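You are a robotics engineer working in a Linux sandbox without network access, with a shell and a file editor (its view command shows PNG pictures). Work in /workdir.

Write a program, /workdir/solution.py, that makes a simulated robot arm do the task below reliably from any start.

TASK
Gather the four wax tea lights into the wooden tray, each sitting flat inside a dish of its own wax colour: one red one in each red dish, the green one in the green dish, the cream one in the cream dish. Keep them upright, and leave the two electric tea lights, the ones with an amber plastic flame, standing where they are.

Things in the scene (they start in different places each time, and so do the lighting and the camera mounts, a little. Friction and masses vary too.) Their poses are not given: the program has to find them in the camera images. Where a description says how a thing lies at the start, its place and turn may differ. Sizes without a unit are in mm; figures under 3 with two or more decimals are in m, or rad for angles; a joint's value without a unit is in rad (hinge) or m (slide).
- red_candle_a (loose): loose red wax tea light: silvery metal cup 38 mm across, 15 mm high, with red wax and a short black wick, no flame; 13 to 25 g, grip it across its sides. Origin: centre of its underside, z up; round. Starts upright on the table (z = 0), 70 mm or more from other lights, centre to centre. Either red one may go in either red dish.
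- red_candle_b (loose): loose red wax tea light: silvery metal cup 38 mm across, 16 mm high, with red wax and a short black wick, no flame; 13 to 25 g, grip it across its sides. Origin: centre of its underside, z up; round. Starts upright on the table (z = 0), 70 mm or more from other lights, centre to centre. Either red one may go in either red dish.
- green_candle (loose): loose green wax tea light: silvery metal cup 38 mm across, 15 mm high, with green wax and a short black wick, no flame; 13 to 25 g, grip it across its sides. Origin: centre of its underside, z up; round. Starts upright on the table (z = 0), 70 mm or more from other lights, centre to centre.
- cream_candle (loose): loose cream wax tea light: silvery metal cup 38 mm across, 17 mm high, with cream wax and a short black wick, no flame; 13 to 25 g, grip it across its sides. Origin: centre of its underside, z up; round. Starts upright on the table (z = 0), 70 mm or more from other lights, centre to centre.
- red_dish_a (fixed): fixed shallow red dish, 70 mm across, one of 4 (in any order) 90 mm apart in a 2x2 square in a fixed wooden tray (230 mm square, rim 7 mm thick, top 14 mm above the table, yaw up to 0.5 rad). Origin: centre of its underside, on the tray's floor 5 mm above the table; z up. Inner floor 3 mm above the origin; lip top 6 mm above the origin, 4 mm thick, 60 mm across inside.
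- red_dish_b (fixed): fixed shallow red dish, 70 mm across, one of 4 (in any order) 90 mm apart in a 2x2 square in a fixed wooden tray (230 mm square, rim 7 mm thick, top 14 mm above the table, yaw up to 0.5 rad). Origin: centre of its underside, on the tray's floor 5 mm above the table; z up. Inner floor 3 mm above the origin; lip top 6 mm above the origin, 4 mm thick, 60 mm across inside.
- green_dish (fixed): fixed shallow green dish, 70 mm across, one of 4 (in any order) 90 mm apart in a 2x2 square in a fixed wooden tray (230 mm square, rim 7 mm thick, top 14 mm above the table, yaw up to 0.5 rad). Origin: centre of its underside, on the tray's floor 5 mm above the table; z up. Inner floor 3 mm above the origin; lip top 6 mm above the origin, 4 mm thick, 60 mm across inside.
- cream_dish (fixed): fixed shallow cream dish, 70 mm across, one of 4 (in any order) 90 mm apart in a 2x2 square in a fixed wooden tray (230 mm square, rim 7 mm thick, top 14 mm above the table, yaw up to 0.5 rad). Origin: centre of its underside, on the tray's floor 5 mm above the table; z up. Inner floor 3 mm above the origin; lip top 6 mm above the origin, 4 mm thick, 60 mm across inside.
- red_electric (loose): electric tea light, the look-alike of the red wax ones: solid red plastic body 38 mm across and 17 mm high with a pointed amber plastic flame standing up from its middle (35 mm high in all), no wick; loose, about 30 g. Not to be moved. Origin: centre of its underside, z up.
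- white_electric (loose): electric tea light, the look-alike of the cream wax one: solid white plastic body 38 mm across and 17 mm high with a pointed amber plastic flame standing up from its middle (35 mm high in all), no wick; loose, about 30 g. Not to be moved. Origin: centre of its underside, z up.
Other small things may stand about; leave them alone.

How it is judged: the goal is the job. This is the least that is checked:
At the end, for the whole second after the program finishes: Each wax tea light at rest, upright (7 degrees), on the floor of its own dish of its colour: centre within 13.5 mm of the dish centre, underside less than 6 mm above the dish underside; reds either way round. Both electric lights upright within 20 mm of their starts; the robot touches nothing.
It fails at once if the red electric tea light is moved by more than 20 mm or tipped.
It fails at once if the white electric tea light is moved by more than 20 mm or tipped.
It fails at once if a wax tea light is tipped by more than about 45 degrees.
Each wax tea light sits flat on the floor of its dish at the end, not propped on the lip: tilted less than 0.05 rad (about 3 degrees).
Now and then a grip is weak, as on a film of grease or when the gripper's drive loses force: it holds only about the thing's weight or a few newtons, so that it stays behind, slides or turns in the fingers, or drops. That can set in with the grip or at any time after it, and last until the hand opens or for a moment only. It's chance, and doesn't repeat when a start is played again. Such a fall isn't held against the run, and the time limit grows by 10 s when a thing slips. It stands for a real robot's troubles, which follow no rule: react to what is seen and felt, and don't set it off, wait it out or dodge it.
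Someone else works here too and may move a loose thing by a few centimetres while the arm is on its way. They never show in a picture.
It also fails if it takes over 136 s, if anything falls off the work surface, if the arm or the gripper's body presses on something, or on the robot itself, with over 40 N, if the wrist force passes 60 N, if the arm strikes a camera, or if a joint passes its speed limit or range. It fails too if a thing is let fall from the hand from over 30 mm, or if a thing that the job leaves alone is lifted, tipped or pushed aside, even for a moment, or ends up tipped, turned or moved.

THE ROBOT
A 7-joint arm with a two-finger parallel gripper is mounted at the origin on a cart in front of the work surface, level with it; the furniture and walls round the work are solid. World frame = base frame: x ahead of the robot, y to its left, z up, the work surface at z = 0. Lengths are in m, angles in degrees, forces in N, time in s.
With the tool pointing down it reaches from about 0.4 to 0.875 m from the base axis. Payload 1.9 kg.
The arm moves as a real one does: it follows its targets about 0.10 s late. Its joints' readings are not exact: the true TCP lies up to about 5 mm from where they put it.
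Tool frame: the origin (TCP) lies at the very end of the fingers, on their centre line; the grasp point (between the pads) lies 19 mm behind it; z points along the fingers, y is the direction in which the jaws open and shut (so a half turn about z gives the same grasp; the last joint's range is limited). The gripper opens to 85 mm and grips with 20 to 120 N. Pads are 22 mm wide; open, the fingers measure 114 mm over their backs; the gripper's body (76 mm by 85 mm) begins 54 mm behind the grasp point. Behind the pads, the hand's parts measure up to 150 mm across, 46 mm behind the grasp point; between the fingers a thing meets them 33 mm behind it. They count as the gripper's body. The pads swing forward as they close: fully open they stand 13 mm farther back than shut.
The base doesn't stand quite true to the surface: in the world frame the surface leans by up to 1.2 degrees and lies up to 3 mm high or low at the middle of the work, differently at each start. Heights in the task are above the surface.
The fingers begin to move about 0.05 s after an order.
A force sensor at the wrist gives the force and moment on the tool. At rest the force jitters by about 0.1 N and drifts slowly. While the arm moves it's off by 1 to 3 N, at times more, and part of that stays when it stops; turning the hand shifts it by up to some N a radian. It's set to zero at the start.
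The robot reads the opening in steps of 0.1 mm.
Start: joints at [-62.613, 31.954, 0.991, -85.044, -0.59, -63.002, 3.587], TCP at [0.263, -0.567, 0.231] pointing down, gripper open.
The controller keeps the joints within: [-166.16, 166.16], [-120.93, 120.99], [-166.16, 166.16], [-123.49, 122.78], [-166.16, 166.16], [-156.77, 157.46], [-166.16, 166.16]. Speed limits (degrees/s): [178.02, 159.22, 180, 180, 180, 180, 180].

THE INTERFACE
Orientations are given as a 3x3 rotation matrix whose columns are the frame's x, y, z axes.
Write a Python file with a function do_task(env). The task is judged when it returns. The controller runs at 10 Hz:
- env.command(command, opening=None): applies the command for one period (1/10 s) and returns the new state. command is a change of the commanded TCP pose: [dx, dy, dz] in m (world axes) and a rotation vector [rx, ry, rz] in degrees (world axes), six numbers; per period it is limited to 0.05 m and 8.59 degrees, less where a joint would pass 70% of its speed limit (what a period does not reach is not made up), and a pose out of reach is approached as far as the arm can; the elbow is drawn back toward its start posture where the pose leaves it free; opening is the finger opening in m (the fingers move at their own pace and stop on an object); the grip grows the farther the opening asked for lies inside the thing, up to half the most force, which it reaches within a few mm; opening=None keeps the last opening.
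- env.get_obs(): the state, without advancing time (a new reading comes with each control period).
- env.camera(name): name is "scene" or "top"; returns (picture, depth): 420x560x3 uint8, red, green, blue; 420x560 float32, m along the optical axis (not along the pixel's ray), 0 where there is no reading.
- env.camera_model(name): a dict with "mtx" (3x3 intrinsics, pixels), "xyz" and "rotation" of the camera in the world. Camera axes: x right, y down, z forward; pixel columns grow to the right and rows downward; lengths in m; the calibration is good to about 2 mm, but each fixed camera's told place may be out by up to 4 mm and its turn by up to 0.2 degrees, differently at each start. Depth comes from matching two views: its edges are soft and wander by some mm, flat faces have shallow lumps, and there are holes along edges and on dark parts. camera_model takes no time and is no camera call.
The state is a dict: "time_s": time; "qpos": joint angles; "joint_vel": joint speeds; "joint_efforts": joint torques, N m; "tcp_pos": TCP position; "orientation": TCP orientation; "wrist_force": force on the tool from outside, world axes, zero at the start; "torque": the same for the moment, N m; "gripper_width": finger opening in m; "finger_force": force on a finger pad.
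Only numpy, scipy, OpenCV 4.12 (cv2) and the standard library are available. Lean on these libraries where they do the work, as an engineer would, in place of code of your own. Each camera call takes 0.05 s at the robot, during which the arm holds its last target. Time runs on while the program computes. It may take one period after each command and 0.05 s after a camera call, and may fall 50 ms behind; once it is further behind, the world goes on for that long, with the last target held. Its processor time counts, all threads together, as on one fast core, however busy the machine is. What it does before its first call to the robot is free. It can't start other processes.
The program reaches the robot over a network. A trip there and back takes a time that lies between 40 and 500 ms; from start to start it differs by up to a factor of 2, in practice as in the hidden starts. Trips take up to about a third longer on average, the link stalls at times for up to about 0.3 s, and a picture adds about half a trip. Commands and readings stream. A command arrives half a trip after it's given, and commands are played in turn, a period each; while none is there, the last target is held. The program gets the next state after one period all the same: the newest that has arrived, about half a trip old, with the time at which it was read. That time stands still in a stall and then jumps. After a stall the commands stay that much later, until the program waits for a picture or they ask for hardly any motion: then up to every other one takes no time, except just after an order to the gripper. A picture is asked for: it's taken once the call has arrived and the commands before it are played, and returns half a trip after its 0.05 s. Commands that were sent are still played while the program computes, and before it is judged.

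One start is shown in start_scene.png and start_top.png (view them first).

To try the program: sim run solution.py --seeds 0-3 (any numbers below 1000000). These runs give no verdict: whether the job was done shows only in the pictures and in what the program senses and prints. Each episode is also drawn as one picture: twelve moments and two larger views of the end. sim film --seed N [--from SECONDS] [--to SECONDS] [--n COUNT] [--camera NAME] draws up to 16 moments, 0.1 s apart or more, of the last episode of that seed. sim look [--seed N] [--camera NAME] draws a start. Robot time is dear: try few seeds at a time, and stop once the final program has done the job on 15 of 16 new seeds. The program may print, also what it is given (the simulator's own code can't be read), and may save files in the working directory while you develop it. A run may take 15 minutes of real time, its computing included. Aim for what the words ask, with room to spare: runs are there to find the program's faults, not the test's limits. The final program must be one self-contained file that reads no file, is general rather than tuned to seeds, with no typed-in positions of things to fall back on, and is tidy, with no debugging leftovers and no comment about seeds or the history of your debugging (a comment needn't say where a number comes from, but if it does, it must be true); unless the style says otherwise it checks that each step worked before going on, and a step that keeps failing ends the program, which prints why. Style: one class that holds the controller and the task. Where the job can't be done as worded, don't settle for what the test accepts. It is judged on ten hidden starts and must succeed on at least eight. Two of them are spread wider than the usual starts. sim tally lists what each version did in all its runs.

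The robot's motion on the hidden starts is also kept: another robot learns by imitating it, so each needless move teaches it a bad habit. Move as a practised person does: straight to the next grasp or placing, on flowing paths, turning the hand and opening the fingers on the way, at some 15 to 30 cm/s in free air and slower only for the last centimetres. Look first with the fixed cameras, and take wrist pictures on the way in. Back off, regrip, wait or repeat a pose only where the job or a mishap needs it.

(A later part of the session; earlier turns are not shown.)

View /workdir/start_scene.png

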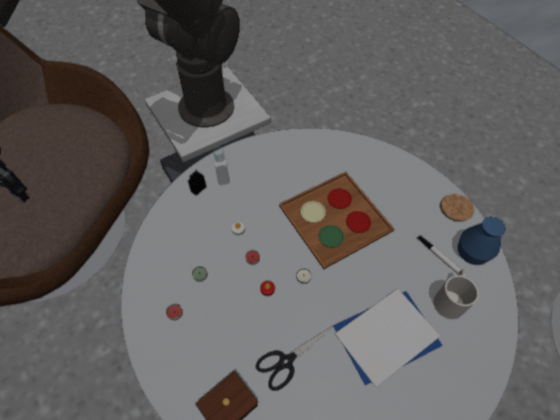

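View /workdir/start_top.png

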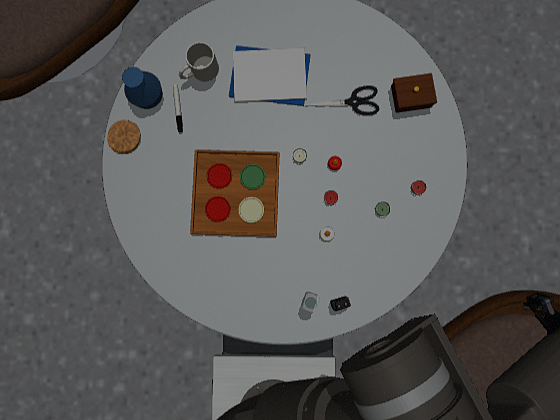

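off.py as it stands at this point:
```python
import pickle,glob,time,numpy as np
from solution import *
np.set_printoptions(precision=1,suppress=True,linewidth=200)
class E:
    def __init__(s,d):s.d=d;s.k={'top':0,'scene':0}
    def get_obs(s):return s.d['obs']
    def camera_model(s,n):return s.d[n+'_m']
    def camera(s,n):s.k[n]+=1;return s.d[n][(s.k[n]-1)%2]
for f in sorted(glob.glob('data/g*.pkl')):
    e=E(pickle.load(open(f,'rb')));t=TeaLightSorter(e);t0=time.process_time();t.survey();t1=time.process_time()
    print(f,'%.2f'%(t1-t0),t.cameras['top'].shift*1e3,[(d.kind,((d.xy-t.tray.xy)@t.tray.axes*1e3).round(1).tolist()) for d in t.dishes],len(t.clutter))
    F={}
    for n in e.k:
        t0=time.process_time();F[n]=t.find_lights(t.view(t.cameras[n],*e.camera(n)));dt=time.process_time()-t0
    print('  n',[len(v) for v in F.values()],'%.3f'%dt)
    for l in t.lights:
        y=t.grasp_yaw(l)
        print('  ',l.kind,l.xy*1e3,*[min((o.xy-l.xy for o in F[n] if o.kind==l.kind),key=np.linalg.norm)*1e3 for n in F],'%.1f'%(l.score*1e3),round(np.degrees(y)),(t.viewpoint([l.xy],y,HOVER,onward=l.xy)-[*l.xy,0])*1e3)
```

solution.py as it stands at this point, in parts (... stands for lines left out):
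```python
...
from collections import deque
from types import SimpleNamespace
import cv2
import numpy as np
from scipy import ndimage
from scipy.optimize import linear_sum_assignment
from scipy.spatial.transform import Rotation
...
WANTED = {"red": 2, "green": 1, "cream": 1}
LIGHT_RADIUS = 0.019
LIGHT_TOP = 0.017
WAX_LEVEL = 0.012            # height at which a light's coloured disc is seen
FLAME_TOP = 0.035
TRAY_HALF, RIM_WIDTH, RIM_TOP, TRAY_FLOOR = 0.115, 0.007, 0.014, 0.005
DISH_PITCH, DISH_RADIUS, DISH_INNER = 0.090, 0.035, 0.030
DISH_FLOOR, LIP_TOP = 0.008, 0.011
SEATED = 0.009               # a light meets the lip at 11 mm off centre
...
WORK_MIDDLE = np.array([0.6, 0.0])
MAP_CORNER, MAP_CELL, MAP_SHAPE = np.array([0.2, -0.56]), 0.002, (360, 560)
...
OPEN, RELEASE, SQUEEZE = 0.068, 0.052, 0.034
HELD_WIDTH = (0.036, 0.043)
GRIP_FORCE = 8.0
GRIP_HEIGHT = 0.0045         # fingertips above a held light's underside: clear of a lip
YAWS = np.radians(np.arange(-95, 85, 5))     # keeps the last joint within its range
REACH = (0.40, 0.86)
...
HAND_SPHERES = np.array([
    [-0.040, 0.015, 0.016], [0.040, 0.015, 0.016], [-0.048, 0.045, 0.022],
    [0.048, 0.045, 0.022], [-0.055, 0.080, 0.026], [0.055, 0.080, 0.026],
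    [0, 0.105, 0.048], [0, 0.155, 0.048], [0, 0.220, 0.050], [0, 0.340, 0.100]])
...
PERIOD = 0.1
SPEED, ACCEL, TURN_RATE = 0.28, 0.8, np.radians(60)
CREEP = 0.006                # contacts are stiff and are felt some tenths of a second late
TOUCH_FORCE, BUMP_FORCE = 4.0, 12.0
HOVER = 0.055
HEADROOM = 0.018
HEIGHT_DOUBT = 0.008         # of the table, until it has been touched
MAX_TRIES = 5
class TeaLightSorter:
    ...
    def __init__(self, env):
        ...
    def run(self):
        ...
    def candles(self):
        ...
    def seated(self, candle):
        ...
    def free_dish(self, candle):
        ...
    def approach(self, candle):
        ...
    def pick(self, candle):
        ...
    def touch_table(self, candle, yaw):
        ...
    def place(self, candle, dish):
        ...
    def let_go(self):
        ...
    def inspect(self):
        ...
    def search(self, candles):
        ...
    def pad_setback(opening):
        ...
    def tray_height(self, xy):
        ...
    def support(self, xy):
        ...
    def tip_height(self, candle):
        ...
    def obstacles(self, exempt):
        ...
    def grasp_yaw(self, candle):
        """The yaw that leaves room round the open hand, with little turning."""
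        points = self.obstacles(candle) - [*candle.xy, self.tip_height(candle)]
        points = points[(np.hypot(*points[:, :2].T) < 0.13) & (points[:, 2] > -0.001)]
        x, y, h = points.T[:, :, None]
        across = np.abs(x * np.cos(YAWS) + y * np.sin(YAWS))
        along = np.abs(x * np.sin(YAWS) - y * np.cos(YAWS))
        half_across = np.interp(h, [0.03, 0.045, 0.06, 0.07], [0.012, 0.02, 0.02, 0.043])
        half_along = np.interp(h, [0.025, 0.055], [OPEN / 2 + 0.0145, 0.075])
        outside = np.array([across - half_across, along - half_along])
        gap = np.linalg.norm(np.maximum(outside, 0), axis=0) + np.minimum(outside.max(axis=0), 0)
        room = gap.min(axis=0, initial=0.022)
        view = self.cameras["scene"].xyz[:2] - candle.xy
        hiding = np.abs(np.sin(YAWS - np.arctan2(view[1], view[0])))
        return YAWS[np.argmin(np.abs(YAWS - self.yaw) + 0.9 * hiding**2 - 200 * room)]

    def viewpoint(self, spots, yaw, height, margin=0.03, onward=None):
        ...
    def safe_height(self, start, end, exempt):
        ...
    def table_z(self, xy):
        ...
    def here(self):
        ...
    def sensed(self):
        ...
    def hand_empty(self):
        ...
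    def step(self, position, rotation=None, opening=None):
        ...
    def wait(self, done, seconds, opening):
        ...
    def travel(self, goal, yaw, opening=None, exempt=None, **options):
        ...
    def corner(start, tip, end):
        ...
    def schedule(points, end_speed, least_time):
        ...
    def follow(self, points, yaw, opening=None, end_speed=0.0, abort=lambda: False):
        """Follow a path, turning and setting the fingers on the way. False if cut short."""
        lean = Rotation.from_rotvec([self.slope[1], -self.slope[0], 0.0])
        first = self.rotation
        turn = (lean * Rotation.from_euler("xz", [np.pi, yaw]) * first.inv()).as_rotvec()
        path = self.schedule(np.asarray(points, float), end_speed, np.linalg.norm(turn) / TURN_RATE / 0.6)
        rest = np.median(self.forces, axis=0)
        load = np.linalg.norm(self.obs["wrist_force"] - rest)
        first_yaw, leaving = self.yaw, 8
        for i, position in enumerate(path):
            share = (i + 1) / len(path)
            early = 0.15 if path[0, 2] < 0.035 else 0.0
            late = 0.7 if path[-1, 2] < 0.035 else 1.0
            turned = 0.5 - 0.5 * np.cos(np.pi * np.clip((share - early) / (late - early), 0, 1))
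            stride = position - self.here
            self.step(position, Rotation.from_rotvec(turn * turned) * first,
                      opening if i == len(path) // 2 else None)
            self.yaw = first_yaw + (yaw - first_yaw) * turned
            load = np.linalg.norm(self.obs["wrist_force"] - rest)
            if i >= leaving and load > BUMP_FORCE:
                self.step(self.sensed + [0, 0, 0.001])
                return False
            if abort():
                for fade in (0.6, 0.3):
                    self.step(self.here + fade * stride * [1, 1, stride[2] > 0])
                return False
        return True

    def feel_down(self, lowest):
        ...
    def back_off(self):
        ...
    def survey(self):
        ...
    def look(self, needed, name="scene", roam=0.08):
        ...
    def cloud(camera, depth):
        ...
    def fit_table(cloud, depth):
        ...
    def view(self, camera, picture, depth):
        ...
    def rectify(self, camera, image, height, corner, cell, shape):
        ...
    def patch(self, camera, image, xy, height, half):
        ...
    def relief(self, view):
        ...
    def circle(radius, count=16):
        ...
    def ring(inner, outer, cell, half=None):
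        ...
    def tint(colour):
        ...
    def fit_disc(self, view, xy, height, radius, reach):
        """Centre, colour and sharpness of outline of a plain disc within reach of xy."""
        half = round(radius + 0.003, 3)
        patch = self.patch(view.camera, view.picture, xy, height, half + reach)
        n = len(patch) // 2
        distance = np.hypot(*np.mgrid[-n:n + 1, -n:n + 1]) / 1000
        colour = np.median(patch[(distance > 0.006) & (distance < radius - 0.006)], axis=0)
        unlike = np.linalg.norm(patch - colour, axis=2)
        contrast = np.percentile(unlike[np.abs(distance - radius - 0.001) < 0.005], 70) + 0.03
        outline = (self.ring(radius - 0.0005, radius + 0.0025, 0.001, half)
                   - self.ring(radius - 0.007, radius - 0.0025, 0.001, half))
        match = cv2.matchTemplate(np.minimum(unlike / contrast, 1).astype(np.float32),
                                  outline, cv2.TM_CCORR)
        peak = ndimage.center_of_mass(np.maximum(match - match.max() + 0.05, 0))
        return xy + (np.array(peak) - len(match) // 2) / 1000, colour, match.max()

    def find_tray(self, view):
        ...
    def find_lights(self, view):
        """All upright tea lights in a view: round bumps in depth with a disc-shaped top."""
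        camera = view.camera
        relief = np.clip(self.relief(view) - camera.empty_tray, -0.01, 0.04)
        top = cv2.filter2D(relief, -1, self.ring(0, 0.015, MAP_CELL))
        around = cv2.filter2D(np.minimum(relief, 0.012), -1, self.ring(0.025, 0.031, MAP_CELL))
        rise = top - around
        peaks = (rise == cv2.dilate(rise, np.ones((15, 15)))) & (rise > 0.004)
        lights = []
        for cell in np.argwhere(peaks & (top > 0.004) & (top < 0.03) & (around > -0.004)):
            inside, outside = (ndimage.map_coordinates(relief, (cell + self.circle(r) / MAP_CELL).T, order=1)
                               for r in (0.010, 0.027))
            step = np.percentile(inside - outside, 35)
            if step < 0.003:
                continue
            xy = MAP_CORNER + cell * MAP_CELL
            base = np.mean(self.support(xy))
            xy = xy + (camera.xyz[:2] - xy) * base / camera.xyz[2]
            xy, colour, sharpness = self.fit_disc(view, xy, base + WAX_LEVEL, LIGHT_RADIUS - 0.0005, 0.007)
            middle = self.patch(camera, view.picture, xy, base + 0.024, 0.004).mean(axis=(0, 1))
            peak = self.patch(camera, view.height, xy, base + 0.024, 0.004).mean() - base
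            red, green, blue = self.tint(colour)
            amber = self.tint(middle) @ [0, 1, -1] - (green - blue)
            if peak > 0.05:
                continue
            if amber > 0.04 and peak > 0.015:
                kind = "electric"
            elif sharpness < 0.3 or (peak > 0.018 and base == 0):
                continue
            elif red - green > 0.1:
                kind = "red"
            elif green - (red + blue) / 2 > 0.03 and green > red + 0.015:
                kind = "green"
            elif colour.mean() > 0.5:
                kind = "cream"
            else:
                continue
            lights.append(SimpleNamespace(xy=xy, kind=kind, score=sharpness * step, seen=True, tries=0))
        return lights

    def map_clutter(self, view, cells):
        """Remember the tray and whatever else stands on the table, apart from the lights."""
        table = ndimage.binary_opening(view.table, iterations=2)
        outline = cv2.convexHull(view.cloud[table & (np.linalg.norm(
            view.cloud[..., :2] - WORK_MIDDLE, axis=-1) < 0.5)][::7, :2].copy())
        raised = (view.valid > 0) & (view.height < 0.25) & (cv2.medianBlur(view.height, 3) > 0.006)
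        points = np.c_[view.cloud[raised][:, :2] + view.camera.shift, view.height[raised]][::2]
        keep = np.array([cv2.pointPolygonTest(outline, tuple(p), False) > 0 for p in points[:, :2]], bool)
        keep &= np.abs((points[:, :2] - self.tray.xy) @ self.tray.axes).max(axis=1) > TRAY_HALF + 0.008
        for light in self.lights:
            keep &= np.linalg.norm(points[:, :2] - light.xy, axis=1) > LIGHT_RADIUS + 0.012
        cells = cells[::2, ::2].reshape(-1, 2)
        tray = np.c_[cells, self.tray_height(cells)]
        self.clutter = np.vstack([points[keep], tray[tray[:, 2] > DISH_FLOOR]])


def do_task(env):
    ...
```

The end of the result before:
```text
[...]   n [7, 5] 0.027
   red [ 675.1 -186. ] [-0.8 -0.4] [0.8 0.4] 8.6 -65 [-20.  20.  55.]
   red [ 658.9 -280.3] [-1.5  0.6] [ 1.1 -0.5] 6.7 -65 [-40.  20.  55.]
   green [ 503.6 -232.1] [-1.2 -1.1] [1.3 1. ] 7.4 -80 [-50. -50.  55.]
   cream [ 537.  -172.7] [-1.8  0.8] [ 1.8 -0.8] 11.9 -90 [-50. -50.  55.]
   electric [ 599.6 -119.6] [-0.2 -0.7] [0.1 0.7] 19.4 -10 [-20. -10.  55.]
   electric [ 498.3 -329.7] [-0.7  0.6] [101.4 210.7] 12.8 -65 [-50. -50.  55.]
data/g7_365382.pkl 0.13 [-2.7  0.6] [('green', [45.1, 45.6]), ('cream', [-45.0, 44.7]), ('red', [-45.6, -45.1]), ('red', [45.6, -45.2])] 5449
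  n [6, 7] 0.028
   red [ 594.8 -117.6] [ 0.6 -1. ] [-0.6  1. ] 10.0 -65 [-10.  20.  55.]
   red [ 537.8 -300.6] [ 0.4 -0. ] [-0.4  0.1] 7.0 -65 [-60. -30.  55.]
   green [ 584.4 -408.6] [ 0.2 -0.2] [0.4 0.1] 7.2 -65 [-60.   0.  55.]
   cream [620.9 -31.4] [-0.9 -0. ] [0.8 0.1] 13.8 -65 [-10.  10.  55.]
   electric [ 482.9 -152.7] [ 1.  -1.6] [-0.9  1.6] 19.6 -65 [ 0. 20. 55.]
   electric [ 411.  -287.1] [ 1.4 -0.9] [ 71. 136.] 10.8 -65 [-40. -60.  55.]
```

```bash
cd /workdir; python3 - <<'E'
s=open('solution.py').read()
s=s.replace('''        unlike = np.linalg.norm(patch - colour, axis=2)
''','''        difference = patch - colour
        shade = difference.mean(axis=2)
        unlike = np.hypot(shade, 3 * np.linalg.norm(difference - shade[..., None], axis=2))
''').replace("70) + 0.03","70) + 0.02")
a=s.index("            xy = MAP_CORNER + cell * MAP_CELL\n");b=s.index("    def map_clutter")
s=s[:a]+'''            xy = MAP_CORNER + cell * MAP_CELL
            base = np.mean(self.support(xy))
            xy = xy + (camera.xyz[:2] - xy) * base / camera.xyz[2]
            centre, colour, sharpness = self.fit_disc(view, xy, base + WAX_LEVEL,
                                                      LIGHT_RADIUS - 0.0005, 0.007)
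            red, green, blue = self.tint(colour)
            middle = cv2.blur(self.patch(camera, view.picture, xy, base + 0.024, 0.008), (5, 5))
            amber = (self.tint(middle) @ [0, 1, -1]).max() - (green - blue)
            peak = self.patch(camera, view.height, xy, base + 0.024, 0.004).mean() - base
            if amber > 0.04 and 0.018 < peak < 0.04 and step > 0.009:
                kind, centre = "electric", centre if sharpness > 0.4 else xy
            elif sharpness < 0.3 or amber > 0.06 or peak > (0.018 if base == 0 else 0.025):
                continue
            elif red - green > 0.1:
                kind = "red"
            elif green - blue > 0.02 and green - red > 0.015:
                kind = "green"
            elif colour.mean() > 0.5:
                kind = "cream"
            else:
                continue
            lights.append(SimpleNamespace(xy=centre, kind=kind, score=sharpness * step,
                                          seen=True, tries=0))
        return lights

'''+s[b:]
s=s.replace("0.9 * hiding**2","3 * hiding**2")
s=s.replace('''        load = np.linalg.norm(self.obs["wrist_force"] - rest)
        first_yaw''','''        first_yaw''')
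open('solution.py','w').write(s)
E
cat > mkdev.py <<'E'
s=open('solution.py').read()
s=s.replace("            if amber > 0.04 and","            DBG.append((camera.name,centre*1e3,colour.round(2),'q%.2f st%.1f am%.3f pk%.1f rg%.3f gb%.3f'%(sharpness,step*1e3,amber,peak*1e3,red-green,green-blue)))\n            if amber > 0.04 and")
s+='''
DBG=[]
import pickle
np.set_printoptions(precision=1,suppress=True,linewidth=200)
class Rec:
    def __init__(s,e):s.e=e;s.log=[];s.pics=[]
    def get_obs(s):return s.e.get_obs()
    def camera_model(s,n):return s.e.camera_model(n)
    def camera(s,n):r=s.e.camera(n);s.pics.append((n,r,s.e.get_obs()));return r
    def command(s,c,o=None):r=s.e.command(c,o);s.log.append((np.array(c),o,r,s.t.here));return r
def do_task(env):
    cv2.setNumThreads(1)
    r=Rec(env);t=r.t=TeaLightSorter(r)
    def wrap(n,post):
        f=getattr(t,n)
        def g(*a,**k):
            old=[l.xy for l in t.lights];x=f(*a,**k);print('%.1f'%env.get_obs()['time_s'],n,post(a,x,old));return x
        setattr(t,n,g)
    off=lambda c:min((c.xy-d.xy for d in t.dishes),key=np.linalg.norm)*1e3
    wrap('look',lambda a,x,old:'%s %s at %s yaw %d unseen %s moved %s'%(x,a[0][0].kind,(t.here-[*a[0][0].xy,0])*1e3,np.degrees(t.yaw),[l.kind for l in t.lights if not l.seen],[(l.kind,((l.xy-o)*1e3).round(1).tolist()) for l,o in zip(t.lights,old) if l.xy is not o]))
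    wrap('pick',lambda a,x,old:'%s w%.1f f%.1f lvl %.1f err %s'%(x,t.obs['gripper_width']*1e3,t.obs['finger_force'],t.table_level*1e3,(t.sensed-t.here)*1e3))
    wrap('feel_down',lambda a,x,old:x and round(x*1e3,1))
    try:t.run()
    except RuntimeError as e:print('STOP',e)
    finally:
        pickle.dump(dict(log=r.log,pics=r.pics,M={n:env.camera_model(n) for n in t.cameras},obs=r.log[0][2] if r.log else env.get_obs()),open('/workdir/data/r%d.pkl'%int(env.camera_model('top')['xyz'][0]*1e6),'wb'))
    print('file',int(env.camera_model('top')['xyz'][0]*1e6),'shift',t.cameras['top'].shift*1e3)
    F=t.find_lights(t.view(t.cameras[r.pics[-1][0]],*r.pics[-1][1]))
    print('final',[(c.kind,off(c).round(1).tolist()) for c in F if c.kind!='electric'])
'''
open('dev.py','w').write(s)
E
python3 mkdev.py; sed -i 's/from solution import/from dev import/' off.py; cat >> off.py <<'E'
    for x in DBG:
        if min(np.linalg.norm(x[1]-l.xy*1e3) for l in t.lights)>10:print('      extra',*x)
    DBG.clear()
E
OMP_NUM_THREADS=1 OPENBLAS_NUM_THREADS=1 python3 off.py | awk '/extra/{if($0~/q0.[3-9]/)print;next}1'
```

```text
data/g0_398295.pkl 0.15 [ 3.1 -3. ] [('green', [45.1, -45.0]), ('cream', [-45.2, -44.8]), ('red', [45.0, 44.8]), ('red', [-44.9, 45.1])] 5511
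  n [6, 6] 0.026
   red [504.6 -54.3] [-0.5 -0.2] [0.6 0.2] 13.3 -40 [ 0.  0. 55.]
   red [ 650.6 -144.9] [-0.7 -0.2] [0.8 0.2] 9.0 -20 [-20.   0.  55.]
   green [ 397.6 -376.9] [-0.3  0.1] [0.5 0.4] 8.1 -10 [ 0.  0. 55.]
   cream [648.4 -21.1] [-0.5 -0.3] [0.5 0.4] 13.4 -50 [-10.  10.  55.]
   electric [ 716.  -123.8] [-0.1 -0.5] [0.1 0.5] 21.6 -20 [-30. -10.  55.]
   electric [ 486.5 -377.4] [ 1. -1.] [-1.  1.] 20.6 -10 [-10.   0.  55.]
      extra top [ 832.4 -210.5] [0.2 0.2 0.2] q0.35 st4.4 am0.022 pk9.2 rg0.019 gb-0.015
      extra scene [ 836.6 -212.1] [0.2 0.2 0.2] q0.39 st3.2 am0.012 pk5.2 rg0.006 gb-0.008
      extra scene [ 836.6 -212.1] [0.2 0.2 0.2] q0.39 st3.9 am0.011 pk6.1 rg0.008 gb-0.007
data/g1_349099.pkl 0.14 [ 1.3 -0.4] [('green', [-44.3, -44.7]), ('cream', [-45.4, 45.0]), ('red', [44.8, -45.1]), ('red', [44.9, 44.8])] 5153
  n [6, 6] 0.032
   red [590.7 -18.6] [-0.3 -0.6] [0.4 0.6] 12.0 -50 [-10.  10.  55.]
   red [ 579.6 -321.1] [-0.3 -1. ] [0.3 1. ] 11.0 -10 [-30. -10.  55.]
   green [ 516.8 -246.3] [ 0.1 -1.2] [-0.   1.2] 9.1 -25 [-20.   0.  55.]
   cream [ 615.3 -206.8] [ 0. -1.] [-0.  1.] 15.0 -35 [-20.  10.  55.]
   electric [ 520.8 -379.6] [ 1.2 -1.8] [-1.2  1.8] 20.5 -5 [-20. -10.  55.]
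   electric [ 436.5 -258. ] [ 0.5 -1.4] [-0.4  1.4] 19.7 -20 [-10.   0.  55.]
      extra top [ 834.  -216.4] [0.2 0.2 0.2] q0.35 st5.0 am0.023 pk7.5 rg0.014 gb-0.009
      extra top [ 814.9 -268.2] [0.4 0.4 0.4] q0.30 st5.0 am0.017 pk3.6 rg0.001 gb-0.000
      extra top [ 834.  -216.4] [0.2 0.2 0.2] q0.37 st3.7 am0.023 pk9.2 rg0.016 gb-0.009
      extra scene [ 837.2 -216.8] [0.2 0.2 0.2] q0.41 st4.6 am0.011 pk5.9 rg0.013 gb-0.013
data/g2_374300.pkl 0.15 [-5.1  2.9] [('green', [-44.8, 45.0]), ('cream', [45.2, -45.2]), ('red', [-45.7, -45.0]), ('red', [45.3, 45.3])] 5306
  n [7, 6] 0.031
   red [ 452.2 -293.4] [-0.2  1.3] [ 0.3 -1.3] 10.5 -20 [-10.   0.  55.]
   red [ 493.2 -202.7] [-0.3  0.9] [ 0.3 -1. ] 10.3 -30 [-10.   0.  55.]
   green [672.1 -46.6] [-0.6  0.6] [ 0.5 -0.7] 9.6 -55 [-10.  10.  55.]
   cream [ 510.6 -391. ] [-0.2  1.4] [ 0.3 -1.3] 13.4 -10 [-20. -10.  55.]
   electric [ 413.3 -221.9] [0.9 0.4] [-1.  -0.3] 19.3 -25 [ 0.  0. 55.]
   electric [ 596.3 -129.7] [0.4 0.2] [-0.4 -0.1] 18.7 -40 [-20.   0.  55.]
      extra top [ 831.4 -211.3] [0.2 0.2 0.2] q0.36 st3.2 am0.024 pk7.3 rg0.015 gb-0.012
      extra scene [ 865.4 -263.7] [0.6 0.6 0.6] q0.33 st4.7 am0.002 pk2.9 rg-0.002 gb-0.003
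      extra top [848.5 103.6] [1.2 1.2 1.1] q0.34 st3.7 am0.008 pk11.4 rg0.017 gb0.038
      extra scene [ 836.9 -215.6] [0.4 0.4 0.4] q0.40 st4.3 am0.005 pk6.3 rg0.003 gb-0.006
data/g3_355795.pkl 0.13 [-1.8  0.4] [('green', [-44.4, 44.4]), ('cream', [44.4, 45.4]), ('red', [-45.0, -45.0]), ('red', [45.0, -44.8])] 5195
  n [6, 6] 0.026
   red [ 554.4 -253.1] [-0.4 -0.9] [0.4 0.9] 11.8 -30 [-20.   0.  55.]
   red [ 649.  -200.3] [-0.2 -0.9] [0.2 0.9] 10.2 -40 [-30.   0.  55.]
   green [468. -40.] [-0.1 -0. ] [0.2 0.1] 8.3 -45 [ 0.  0. 55.]
   cream [ 444.  -131.5] [-0.4 -0.8] [0.5 0.8] 12.6 -80 [-40. -70.  55.]
   electric [ 508.  -384.4] [ 0.1 -1.9] [-0.1  1.9] 20.8 -10 [-20. -10.  55.]
   electric [ 410.8 -189.7] [ 0.9 -1.7] [1.2 1.7] 17.2 -80 [-40. -60.  55.]
      extra scene [778.9 263.8] [0.3 0.3 0.3] q0.31 st5.7 am-0.001 pk5.1 rg0.001 gb0.003
      extra scene [ 838. -213.] [0.2 0.2 0.2] q0.39 st7.1 am0.013 pk8.3 rg0.013 gb-0.016
      extra scene [858.7 -63.9] [1.1 1.  1. ] q0.34 st3.1 am0.001 pk10.4 rg0.007 gb0.013
      extra top [ 834.4 -213.1] [0.2 0.2 0.2] q0.36 st5.0 am0.031 pk8.0 rg0.017 gb-0.010
      extra scene [778.4 263.9] [0.3 0.3 0.3] q0.31 st5.7 am0.002 pk5.3 rg0.006 gb-0.001
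      extra scene [ 838. -213.] [0.2 0.2 0.2] q0.40 st4.3 am0.011 pk7.7 rg0.010 gb-0.013
data/g4_379835.pkl 0.13 [-0.4  0.9] [('green', [-45.2, 44.7]), ('cream', [44.9, 44.9]), ('red', [45.4, -44.9]), ('red', [-45.1, -44.7])] 4998
  n [6, 6] 0.028
   red [679.5 -32.4] [-0.5  0.1] [ 0.5 -0.1] 11.7 -50 [-10.  10.  55.]
   red [ 648.2 -144.2] [-0.7  0.2] [ 0.7 -0.2] 10.1 -40 [-20.  10.  55.]
   green [ 568.3 -160.8] [-0.  -0.2] [0.1 0.1] 8.4 -65 [-10.  20.  55.]
   cream [ 542.8 -224.6] [-0.5  0. ] [ 0.5 -0. ] 11.7 -75 [-60. -30.  55.]
   electric [ 519.5 -391.1] [ 0.3 -0.6] [-0.3  0.6] 22.2 -5 [-10.   0.  55.]
   electric [499. -95.] [ 1. -1.] [-3.  3.] 10.6 -35 [-10.   0.  55.]
      extra scene [ 839.1 -215.7] [0.3 0.3 0.3] q0.41 st3.6 am0.008 pk7.0 rg0.005 gb-0.005
      extra scene [ 839.1 -215.7] [0.3 0.3 0.3] q0.41 st3.9 am0.009 pk6.8 rg0.004 gb-0.006
data/g5_393602.pkl 0.14 [-1.4 -0.4] [('green', [-44.8, 44.6]), ('cream', [-44.9, -45.4]), ('red', [44.9, -44.7]), ('red', [44.8, 45.5])] 5444
  n [6, 6] 0.034
   red [ 494.5 -269.1] [-1.7  1.4] [ 1.7 -1.3] 13.3 -20 [-10.   0.  55.]
   red [629.   -7.9] [-1.5  0.3] [ 1.5 -0.2] 9.6 -50 [-10.  10.  55.]
   green [ 546.2 -309.9] [-1.7  1.4] [ 1.6 -1.4] 9.7 -15 [-20. -10.  55.]
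   cream [ 617.7 -207.8] [-2.   1.2] [ 2.  -1.2] 9.6 -30 [-20.   0.  55.]
   electric [ 572.  -124.5] [-0.8  0.4] [ 0.8 -0.4] 21.8 -35 [-20.   0.  55.]
   electric [ 457.3 -137.1] [-0.7  0.9] [0.7 1.1] 10.9 -30 [ 0.  0. 55.]
      extra scene [ 834.5 -215.8] [0.3 0.3 0.3] q0.40 st4.7 am0.005 pk7.3 rg0.004 gb-0.005
      extra top [ 826.  -213.5] [0.2 0.2 0.2] q0.39 st4.5 am0.020 pk6.7 rg0.013 gb-0.020
data/g6_352166.pkl 0.15 [ 0.7 -0.8] [('green', [45.0, 44.8]), ('cream', [45.1, -44.6]), ('red', [-44.8, -44.9]), ('red', [-45.3, 44.8])] 5021
  n [7, 6] 0.028
   red [ 675.7 -186.1] [-1.4  0.1] [ 1.4 -0.1] 12.2 -40 [-30.   0.  55.]
   red [ 659.3 -280.2] [-1.7  0.5] [ 1.7 -0.5] 9.5 -25 [-30.   0.  55.]
   green [ 502.7 -233.3] [-0.8  0.3] [ 1.  -0.4] 9.8 20 [-10. -10.  55.]
   cream [ 536.9 -172.6] [-1.4  0.5] [ 1.3 -0.6] 10.2 -85 [-60. -40.  55.]
   electric [ 599.3 -119.2] [-0.5 -0. ] [ 0.6 -0. ] 22.4 -15 [-20. -10.  55.]
   electric [ 499.  -329.8] [-1.1  0.3] [-1.   1.8] 11.4 -15 [-10.   0.  55.]
      extra scene [ 838.  -215.7] [0.2 0.2 0.2] q0.40 st4.0 am0.013 pk8.4 rg0.015 gb-0.016
      extra top [850.   99.1] [1. 1. 1.] q0.32 st3.7 am0.013 pk12.0 rg0.000 gb0.005
      extra scene [ 838.1 -215.6] [0.2 0.2 0.2] q0.40 st3.9 am0.007 pk7.9 rg0.013 gb-0.010
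data/g7_365382.pkl 0.14 [-1.9  0.5] [('green', [45.7, 44.4]), ('cream', [-45.4, 45.5]), ('red', [-45.3, -45.2]), ('red', [44.9, -44.7])] 5455
  n [6, 6] 0.030
   red [ 594.8 -117.4] [ 0.1 -0.2] [-0.1  0.2] 13.3 -45 [-10.  10.  55.]
   red [ 538.5 -300.6] [ 0.4 -0.3] [-0.4  0.2] 10.4 -20 [-20.   0.  55.]
   green [ 586.  -408.6] [ 0.7 -0.2] [-0.7  0.2] 9.6 -10 [-30. -10.  55.]
   cream [620.8 -31.3] [-0.1 -0.3] [0.  0.3] 14.9 -55 [-10.  10.  55.]
   electric [ 482.7 -152. ] [ 1.2 -0.9] [-1.2  0.9] 22.7 -35 [-10.   0.  55.]
   electric [ 412.  -287.6] [ 2.1 -1.5] [-4.   3.6] 13.5 -20 [-10.   0.  55.]
      extra top [ 833.6 -212.4] [0.2 0.2 0.2] q0.37 st5.3 am0.029 pk8.2 rg0.033 gb-0.028
      extra scene [ 836.5 -214.8] [0.3 0.3 0.3] q0.41 st3.6 am0.009 pk5.7 rg0.005 gb-0.007
      extra scene [859.1 -65.3] [1.1 1.1 1.1] q0.36 st3.9 am0.001 pk11.8 rg0.008 gb0.006
      extra top [ 833.6 -212.4] [0.2 0.2 0.2] q0.37 st4.9 am0.021 pk7.0 rg0.012 gb-0.016
      extra scene [ 836.5 -214.7] [0.3 0.3 0.3] q0.40 st3.2 am0.007 pk8.4 rg0.004 gb-0.005
      extra scene [ 864.6 -262.4] [0.6 0.6 0.6] q0.30 st4.1 am0.003 pk6.2 rg-0.001 gb-0.001
```

```bash
cd /workdir; sim run dev.py --seeds 0-2
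```

```text
seed 0: ran (19.2 s, 0.19 s of it while the program computed)
  peaks (forces smoothed over 0.04 s; joint_speed as a share of its limit): {'wrist_N': 28.84, 'joint_speed': 0.12}
  printed:
    2.7 look True cream at [-20. -10.  55.] yaw -10 unseen [] moved []
    4.5 feel_down -0.7
    5.3 pick True w36.3 f30.5 lvl 6.3 err [ 0.3 -0.5  0.6]
    The cream light slipped out of the hand.
    7.0 look True cream at [-10.9  -8.   70. ] yaw -10 unseen [] moved [('cream', [-29.1, 18.0]), ('electric', [-4.1, 0.8])]
    7.7 look True cream at [-10.   0.  55.] yaw -14 unseen ['red'] moved []
    No firm grip on the cream light.
    9.4 pick False w52.0 f0.0 lvl 6.3 err [-0.1 -0.1  0.2]
    10.5 look True cream at [-10.   0.  55.] yaw -14 unseen ['red'] moved []
    No firm grip on the cream light.
    12.2 pick False w51.7 f0.0 lvl 6.3 err [-0.5 -0.8  0.4]
    13.3 look True cream at [-10.2   3.6  55. ] yaw -14 unseen ['red'] moved [('cream', [0.2, -3.6])]
    No firm grip on the cream light.
    15.0 pick False w52.0 f0.0 lvl 6.3 err [ 0.1 -0.7  0.3]
    16.1 look True cream at [-10.   0.  55.] yaw -10 unseen ['red'] moved []
    No firm grip on the cream light.
    17.7 pick False w44.8 f0.0 lvl 6.3 err [ 0.1 -0.2  0.2]
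    STOP the cream light is not in its dish after 5 tries
    file 374300 shift [-5.2  2.9]
    final [('cream', [-77.9, -391.7]), ('red', [-66.3, -215.8]), ('green', [112.7, -59.3]), ('cream', [305.5, -275.6])]
seed 1: ran (21.1 s, 0.26 s of it while the program computed)
  peaks (forces smoothed over 0.04 s; joint_speed as a share of its limit): {'wrist_N': 31.75, 'joint_speed': 0.14}
  printed:
    2.5 look True green at [ 0.  0. 55.] yaw -10 unseen [] moved []
    4.5 feel_down -4.4
    No firm grip on the green light.
    5.6 pick False w44.8 f0.0 lvl 2.7 err [ 0.7 -0.8  1.8]
    6.5 look True green at [-2.8 -2.3 55. ] yaw -10 unseen [] moved [('green', [2.8, 2.3])]
    No firm grip on the green light.
    8.1 pick False w49.6 f0.0 lvl 2.7 err [-0.1 -0.1  0.7]
    8.9 look False green at [ 0.  0. 55.] yaw -10 unseen ['green'] moved []
    9.7 look True green at [-27.8   7.   70. ] yaw -10 unseen [] moved [('green', [-2.2, 3.0])]
    10.5 look True green at [ 0.  0. 55.] yaw -10 unseen [] moved []
    No firm grip on the green light.
    11.9 pick False w48.5 f0.0 lvl 2.7 err [1.3 0.9 0.1]
    12.7 look False green at [ 0.  0. 55.] yaw -10 unseen ['green'] moved []
    13.5 look True green at [-29.8   6.9  70. ] yaw -10 unseen [] moved [('green', [-0.2, 3.1])]
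    14.2 look False green at [ 0.  0. 55.] yaw -10 unseen ['green'] moved []
    15.0 look True green at [-30.  10.  70.] yaw -10 unseen [] moved []
    15.8 look True green at [ 0.  0. 55.] yaw -10 unseen [] moved []
    No firm grip on the green light.
    17.2 pick False w49.8 f0.0 lvl 2.7 err [ 0.4 -0.4  0.3]
    18.0 look True green at [-3.5 -1.4 55. ] yaw -10 unseen [] moved [('green', [3.5, 1.4])]
    No firm grip on the green light.
    19.7 pick False w49.8 f0.0 lvl 2.7 err [ 0.  -0.5  0.4]
    STOP the green light is not in its dish after 5 tries
    file 398295 shift [ 3.2 -3. ]
    final [('green', [-76.2, -567.3]), ('red', [27.4, -254.2]), ('red', [173.6, -344.8]), ('cream', [90.5, -260.1])]
seed 2: ran (21.45 s, 0.23 s of it while the program computed)
  peaks (forces smoothed over 0.04 s; joint_speed as a share of its limit): {'wrist_N': 32.77, 'joint_speed': 0.13}; upsets: ['red_candle_a was moved 19 mm at 2.8 s']
  printed:
    3.4 look True red at [-20.   0.  55.] yaw -29 unseen ['electric'] moved [('red', [16.9, -8.3])]
    5.6 feel_down -3.0
    No firm grip on the red light.
    7.0 pick False w52.0 f0.0 lvl 4.0 err [ 0.6 -0.6  1.5]
    8.2 look True red at [-20.   0.  55.] yaw -29 unseen ['electric'] moved []
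    No firm grip on the red light.
    10.2 pick False w50.6 f0.0 lvl 4.0 err [ 0.2 -0.1  0.7]
    11.4 look True red at [-20.   0.  55.] yaw -29 unseen ['electric'] moved []
    No firm grip on the red light.
    13.3 pick False w49.6 f0.0 lvl 4.0 err [-0.  -0.4  0.4]
    14.5 look True red at [-20.   0.  55.] yaw -29 unseen ['electric'] moved []
    No firm grip on the red light.
    16.5 pick False w52.0 f0.0 lvl 4.0 err [-0.1 -0.6  0.4]
    17.8 look True red at [-20.   0.  55.] yaw -29 unseen ['electric'] moved []
    No firm grip on the red light.
    19.8 pick False w47.1 f0.0 lvl 4.0 err [-0.1 -0.5  0.3]
    STOP the red light is not in its dish after 5 tries
    file 355795 shift [-1.8  0.4]
    final [('cream', [-52.7, -265.8]), ('green', [-28.8, -175.0]), ('red', [57.7, -388.3]), ('red', [168.8, -343.8])]
seed 0 drawn, picture: /workdir/pics/film_14_0.png
seed 1 drawn, picture: /workdir/pics/film_14_1.png
seed 2 drawn, picture: /workdir/pics/film_14_2.png
3 run
```

```bash
cd /workdir; cat > lg.py <<'E'
import pickle,sys,numpy as np
np.set_printoptions(precision=1,suppress=True,linewidth=200)
d=pickle.load(open('data/r%s.pkl'%sys.argv[1],'rb'))
for c,op,o,h in d['log']:
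    if float(sys.argv[2])<=o['time_s']<=float(sys.argv[3]):print('%.2f'%o['time_s'],h*1e3,o['tcp_pos']*1e3,op,o['wrist_force'],'w%.1f f%.1f'%(o['gripper_width']*1e3,o['finger_force']))
E
python3 lg.py 374300 2.5 9.5; python3 lg.py 355795 5 7.1
cat > pv.py <<'E'
import pickle,sys,numpy as np,cv2
rows=[]
for f in sys.argv[1:]:
    d=pickle.load(open('data/r%s.pkl'%f,'rb'));r=[]
    for n,(im,dp),o in d['pics'][2:8]:
        m=d['M'][n];u=m['mtx']@m['rotation'].T@(o['tcp_pos']-[0,0,.03]-m['xyz']);u=u[:2]/u[2]
        c=cv2.resize(cv2.getRectSubPix(im[...,::-1].copy(),(100,100),tuple(u)),(300,300),interpolation=cv2.INTER_CUBIC);r.append(cv2.convertScaleAbs(c,alpha=1.5))
    rows.append(np.hstack(r+[r[0]*0]*(6-len(r))))
cv2.imwrite('pics/o.png',np.vstack(rows))
E
python3 pv.py 374300 398295 355795
```

View /workdir/pics/o.png

```text
2.85 [ 490.6 -401.    55. ] [ 492.  -399.2   50.7] None [-0.9 -0.3 -0.1] w68.0 f0.0
2.94 [ 490.6 -401.    51.7] [ 492.1 -399.5   50.8] None [-0.3  0.3 -0.2] w68.0 f0.0
3.03 [ 490.6 -401.    44. ] [ 491.4 -401.3   50.8] None [-0.5 -0.4  0.4] w68.0 f0.0
3.15 [ 490.9 -400.9   40. ] [ 490.9 -403.    47.1] None [-0.5 -0.3 -0. ] w68.0 f0.0
3.25 [ 496.4 -398.1   39. ] [ 490.5 -402.1   39.7] None [-0.6 -0.4  0.1] w68.0 f0.0
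3.34 [ 504.1 -394.3   32.7] [ 491.  -400.6   35. ] None [-1.5 -0.6 -0.7] w68.0 f0.0
3.45 [ 508.9 -391.9   20.5] [ 498.1 -398.2   33.2] None [-1.7 -0.2  1. ] w68.0 f0.0
3.54 [ 510.3 -391.2   10.1] [ 506.  -395.    27.7] None [-0.  -0.2 -0.5] w68.0 f0.0
3.64 [ 510.6 -391.     3.5] [ 510.2 -391.7   15.5] None [-1.  -0.1 -1.3] w68.0 f0.0
3.74 [ 510.6 -391.     1. ] [ 510.2 -390.3    3.7] None [-0.9 -0.2 -0.8] w68.0 f0.0
3.84 [ 510.6 -391.     0.4] [ 509.8 -390.4   -2.6] None [-0.6 -0.1 -0.3] w68.0 f0.0
3.95 [ 510.6 -391.    -0.2] [ 510.1 -391.2   -3.9] None [-0.9  0.1 -0.3] w68.0 f0.0
4.05 [ 510.6 -391.    -0.8] [ 510.6 -391.7   -3.4] None [-0.9  0.1  0. ] w68.0 f0.0
4.14 [ 510.6 -391.    -1.4] [ 510.9 -391.9   -3.3] None [-0.9 -0.2 -0.1] w68.0 f0.0
4.25 [ 510.6 -391.    -2. ] [ 510.9 -391.7   -4.1] None [-0.6 -0.1  0.1] w68.0 f0.0
4.34 [ 510.6 -391.    -2.6] [ 510.7 -391.5   -5.1] None [-0.9 -0.1 -0.4] w68.0 f0.0
4.45 [ 510.6 -391.    -3.2] [ 510.7 -391.6   -5.5] None [-3.6  3.8 12.5] w68.0 f6.4
4.54 [ 510.6 -391.    -3.8] [ 510.7 -391.6   -5.5] None [-4.1  4.7 16.3] w68.0 f8.2
4.65 [ 510.6 -391.    -7. ] [ 510.8 -391.6   -5.6] None [-6.4  7.7 26.3] w68.0 f13.3
4.75 [ 510.6 -391.    -4. ] [ 510.8 -391.6   -5.6] None [-6.   6.  19.9] w68.0 f10.0
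4.84 [ 510.6 -391.     1.5] [ 510.8 -391.6   -5.5] None [-5.1  3.7  9.8] w68.0 f5.0
4.95 [ 510.6 -391.     3.3] [ 510.6 -391.2   -4.8] 0.034 [-0.5  0.  -0.8] w68.0 f0.0
5.04 [ 510.6 -391.     3.3] [ 510.1 -390.6   -1. ] None [-0.9 -0.3 -0.4] w68.0 f0.0
5.15 [ 510.6 -391.     3.3] [ 510.9 -391.4    3.9] None [-1.6 -0.5 -0.5] w61.0 f0.0
5.24 [ 510.6 -391.     3.3] [ 511.  -391.6    5.3] None [-0.9 -0.4  0.2] w47.4 f0.0
5.32 [ 510.6 -391.     3.3] [ 510.9 -391.5    5.5] None [-2.5  2.5 18.8] w36.3 f30.5
5.44 [ 510.6 -391.     3.3] [ 510.9 -391.5    5.9] None [-1.1 -0.1 -0. ] w35.2 f57.4
5.54 [ 510.6 -390.9    7.2] [ 510.9 -391.5    6.1] None [-0.9 -0.2 -0.3] w35.2 f57.4
5.65 [ 510.6 -390.8    9.5] [ 510.6 -391.3    6.4] None [-1.2 -0.1 -0.4] w35.2 f57.4
5.74 [ 510.6 -390.8   10.6] [ 510.2 -390.9    8.3] None [-0.5 -0.4  0. ] w35.2 f57.4
5.85 [ 510.5 -390.8   13.9] [ 510.7 -391.2   11.7] None [-0.6 -0.1 -0.3] w35.2 f57.4
5.93 [ 509.3 -390.5   23.6] [ 510.7 -391.2   13.5] None [-0.2  0.  -0.2] w35.2 f57.4
6.05 [ 504.2 -389.3   34.5] [ 509.8 -390.6   17.5] None [-0.8  0.1 -0.9] w35.2 f57.4
6.15 [ 496.4 -387.5   39.3] [ 509.5 -391.    27.4] None [-1.1  0.3 -0.4] w35.2 f57.4
6.22 [ 490.8 -386.2   40. ] [ 510.  -392.5   37.8] 0.068 [-0.3 -1.9  0.9] w35.2 f57.4
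6.34 [ 487.1 -385.3   45.4] [ 501.4 -388.8   45.8] None [-1.1 -0.2  0.6] w35.2 f57.4
6.44 [ 480.5 -383.8   55.4] [ 493.3 -384.9   46.3] None [-1.3  0.1 -0.5] w41.1 f0.0
6.55 [ 475.2 -382.5   63.5] [ 488.  -383.2   49.5] None [-1.3 -0.6 -1. ] w57.0 f0.0
6.63 [ 471.9 -381.7   68.4] [ 483.1 -383.2   56.8] None [-0.8 -0.1 -0.3] w67.6 f0.0
7.07 [ 470.9 -381.5   70. ] [ 471.4 -382.2   73.8] None [-0.9  0.  -0.1] w68.0 f0.0
7.15 [ 471.  -380.2   67.5] [ 471.3 -382.2   73.8] None [-0.9  0.1 -0.1] w68.0 f0.0
7.26 [ 471.4 -376.7   61. ] [ 471.1 -382.3   73.9] 0.068 [-0.8  0.4 -0.2] w68.0 f0.0
7.38 [ 471.7 -374.3   56.5] [ 468.7 -382.2   70.7] None [-0.6 -0.4  0.5] w68.0 f0.0
7.76 [ 471.8 -373.5   55. ] [ 471.1 -373.6   57. ] None [-0.5  0.3 -0.1] w68.0 f0.0
7.87 [ 471.8 -373.5   51.3] [ 471.2 -373.6   57. ] None [-0.5  0.1 -0.2] w68.0 f0.0
7.97 [ 471.8 -373.5   43.5] [ 471.7 -373.9   57. ] None [-0.7  0.2  0. ] w68.0 f0.0
8.07 [ 472.5 -373.5   39.9] [ 473.2 -375.    54.5] None [-0.1  0.3  0.7] w68.0 f0.0
8.15 [ 477.5 -373.5   35.6] [ 472.6 -374.4   48.9] None [-1.4 -0.4 -0.2] w68.0 f0.0
8.28 [ 480.8 -373.5   23. ] [ 471.8 -372.7   40.8] None [-0.7 -0.2  0.1] w68.0 f0.0
8.37 [ 481.6 -373.5   12.1] [ 472.6 -370.6   34.4] None [-1.5 -0.6  0.2] w68.0 f0.0
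8.47 [ 481.8 -373.5    5.5] [ 477.6 -371.6   22.9] None [-0.9 -0.5  0.5] w68.0 f0.0
8.57 [ 481.8 -373.5    3.3] [ 478.9 -371.9   12.5] 0.034 [-0.2 -0.2 -1. ] w68.0 f0.0
8.68 [ 481.8 -373.5    3.3] [ 479.5 -372.2    5.6] None [-0.8 -0.3 -0.8] w68.0 f0.0
8.76 [ 481.8 -373.5    3.3] [ 480.4 -372.7    4.6] None [-0.2  0.2 -0.4] w63.4 f0.0
8.87 [ 481.8 -373.5    3.3] [ 481.3 -373.1    4.9] None [-0.8  0.1 -0.3] w47.4 f0.0
8.97 [ 481.8 -373.5    3.3] [ 481.8 -373.4    5.2] None [-2.3  2.7 18.5] w35.3 f57.0
9.05 [ 481.8 -373.5    3.3] [ 481.9 -373.7    5.3] 0.052 [-0.5  0.4  5.2] w35.2 f57.0
9.17 [ 481.8 -373.5    3.3] [ 481.9 -373.7    5.4] None [-0.7 -1.1  3.5] w35.2 f56.9
9.28 [ 481.8 -373.5    3.3] [ 481.7 -373.5    5.3] None [-0.9 -0.1  0.6] w42.3 f0.0
9.38 [ 481.8 -373.5    3.3] [ 481.6 -373.5    5.3] None [-0.8 -0.1  0.1] w52.0 f0.0
9.45 [ 481.8 -373.5    3.3] [ 481.6 -373.5    5.4] None [-0.9 -0.1  0. ] w52.0 f0.0
5.08 [ 554.4 -253.1   -3.2] [ 554.5 -253.5   -5.5] None [ 0.2  0.1 -0.1] w68.0 f0.0
5.17 [ 554.4 -253.1   -3.8] [ 554.5 -253.5   -6.2] None [ 0.1 -0.2 -0.1] w68.0 f0.0
5.24 [ 554.4 -253.1   -4.4] [ 554.5 -253.5   -6.7] None [ 0.1 -0.   0. ] w68.0 f0.0
5.36 [ 554.4 -253.1   -5. ] [ 554.5 -253.5   -7.4] None [0.  0.  0.1] w68.0 f0.0
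5.46 [ 554.4 -253.1   -5.6] [ 554.5 -253.5   -7.9] None [-1.   1.4  7.1] w68.0 f3.4
5.58 [ 554.4 -253.1   -6.2] [ 554.5 -253.6   -8. ] None [-3.3  3.7 16.2] w68.0 f7.9
5.68 [ 554.4 -253.1   -7. ] [ 554.6 -253.6   -8.1] None [-5.8  5.8 26.5] w68.0 f13.1
5.78 [ 554.4 -253.1   -4. ] [ 554.6 -253.6   -8.1] None [-7.8  7.4 33.2] w68.0 f16.5
5.88 [ 554.4 -253.1    1.5] [ 554.6 -253.6   -8.1] None [-6.4  5.5 23.4] w68.0 f11.4
5.97 [ 554.4 -253.1    3.3] [ 554.5 -253.5   -7.9] 0.034 [-1.7  2.   8.6] w68.0 f4.2
6.08 [ 554.4 -253.1    3.3] [ 553.9 -253.    -5.8] None [-0.7  0.1  0.1] w68.0 f0.0
6.14 [ 554.4 -253.1    3.3] [ 553.8 -253.1   -2.5] None [-0.3 -0.  -0. ] w68.0 f0.0
6.26 [ 554.4 -253.1    3.3] [ 554.8 -253.6    2. ] None [ 0.4 -0.7  0.2] w57.4 f0.0
6.38 [ 554.4 -253.1    3.3] [ 554.7 -253.6    2.8] None [ 0.3 -0.2 -0.4] w39.9 f0.0
6.48 [ 554.4 -253.1    3.3] [ 554.8 -253.6    3.3] None [ 0.5 -0.3  1.1] w35.0 f53.5
6.58 [ 554.4 -253.1    3.3] [ 554.7 -253.5    3.3] 0.052 [ 0.2 -0.4 -0.6] w35.0 f53.5
6.67 [ 554.4 -253.1    3.3] [ 554.5 -253.5    3.3] None [ 0.1 -0.2 -0.5] w35.0 f53.5
6.77 [ 554.4 -253.1    3.3] [ 554.4 -253.4    3.4] None [ 0.3 -0.2 -0.5] w35.0 f53.5
6.84 [ 554.4 -253.1    3.3] [ 554.1 -253.3    3.4] None [ 0.3 -0.1  0. ] w43.4 f0.0
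6.97 [ 554.4 -253.1    3.3] [ 555.1 -253.7    4. ] None [ 0.  -0.2 -0.1] w52.0 f0.0
7.08 [ 554.4 -253.1    3.3] [ 555.  -253.7    4.1] None [ 0.1 -0.  -0.1] w52.0 f0.0
```

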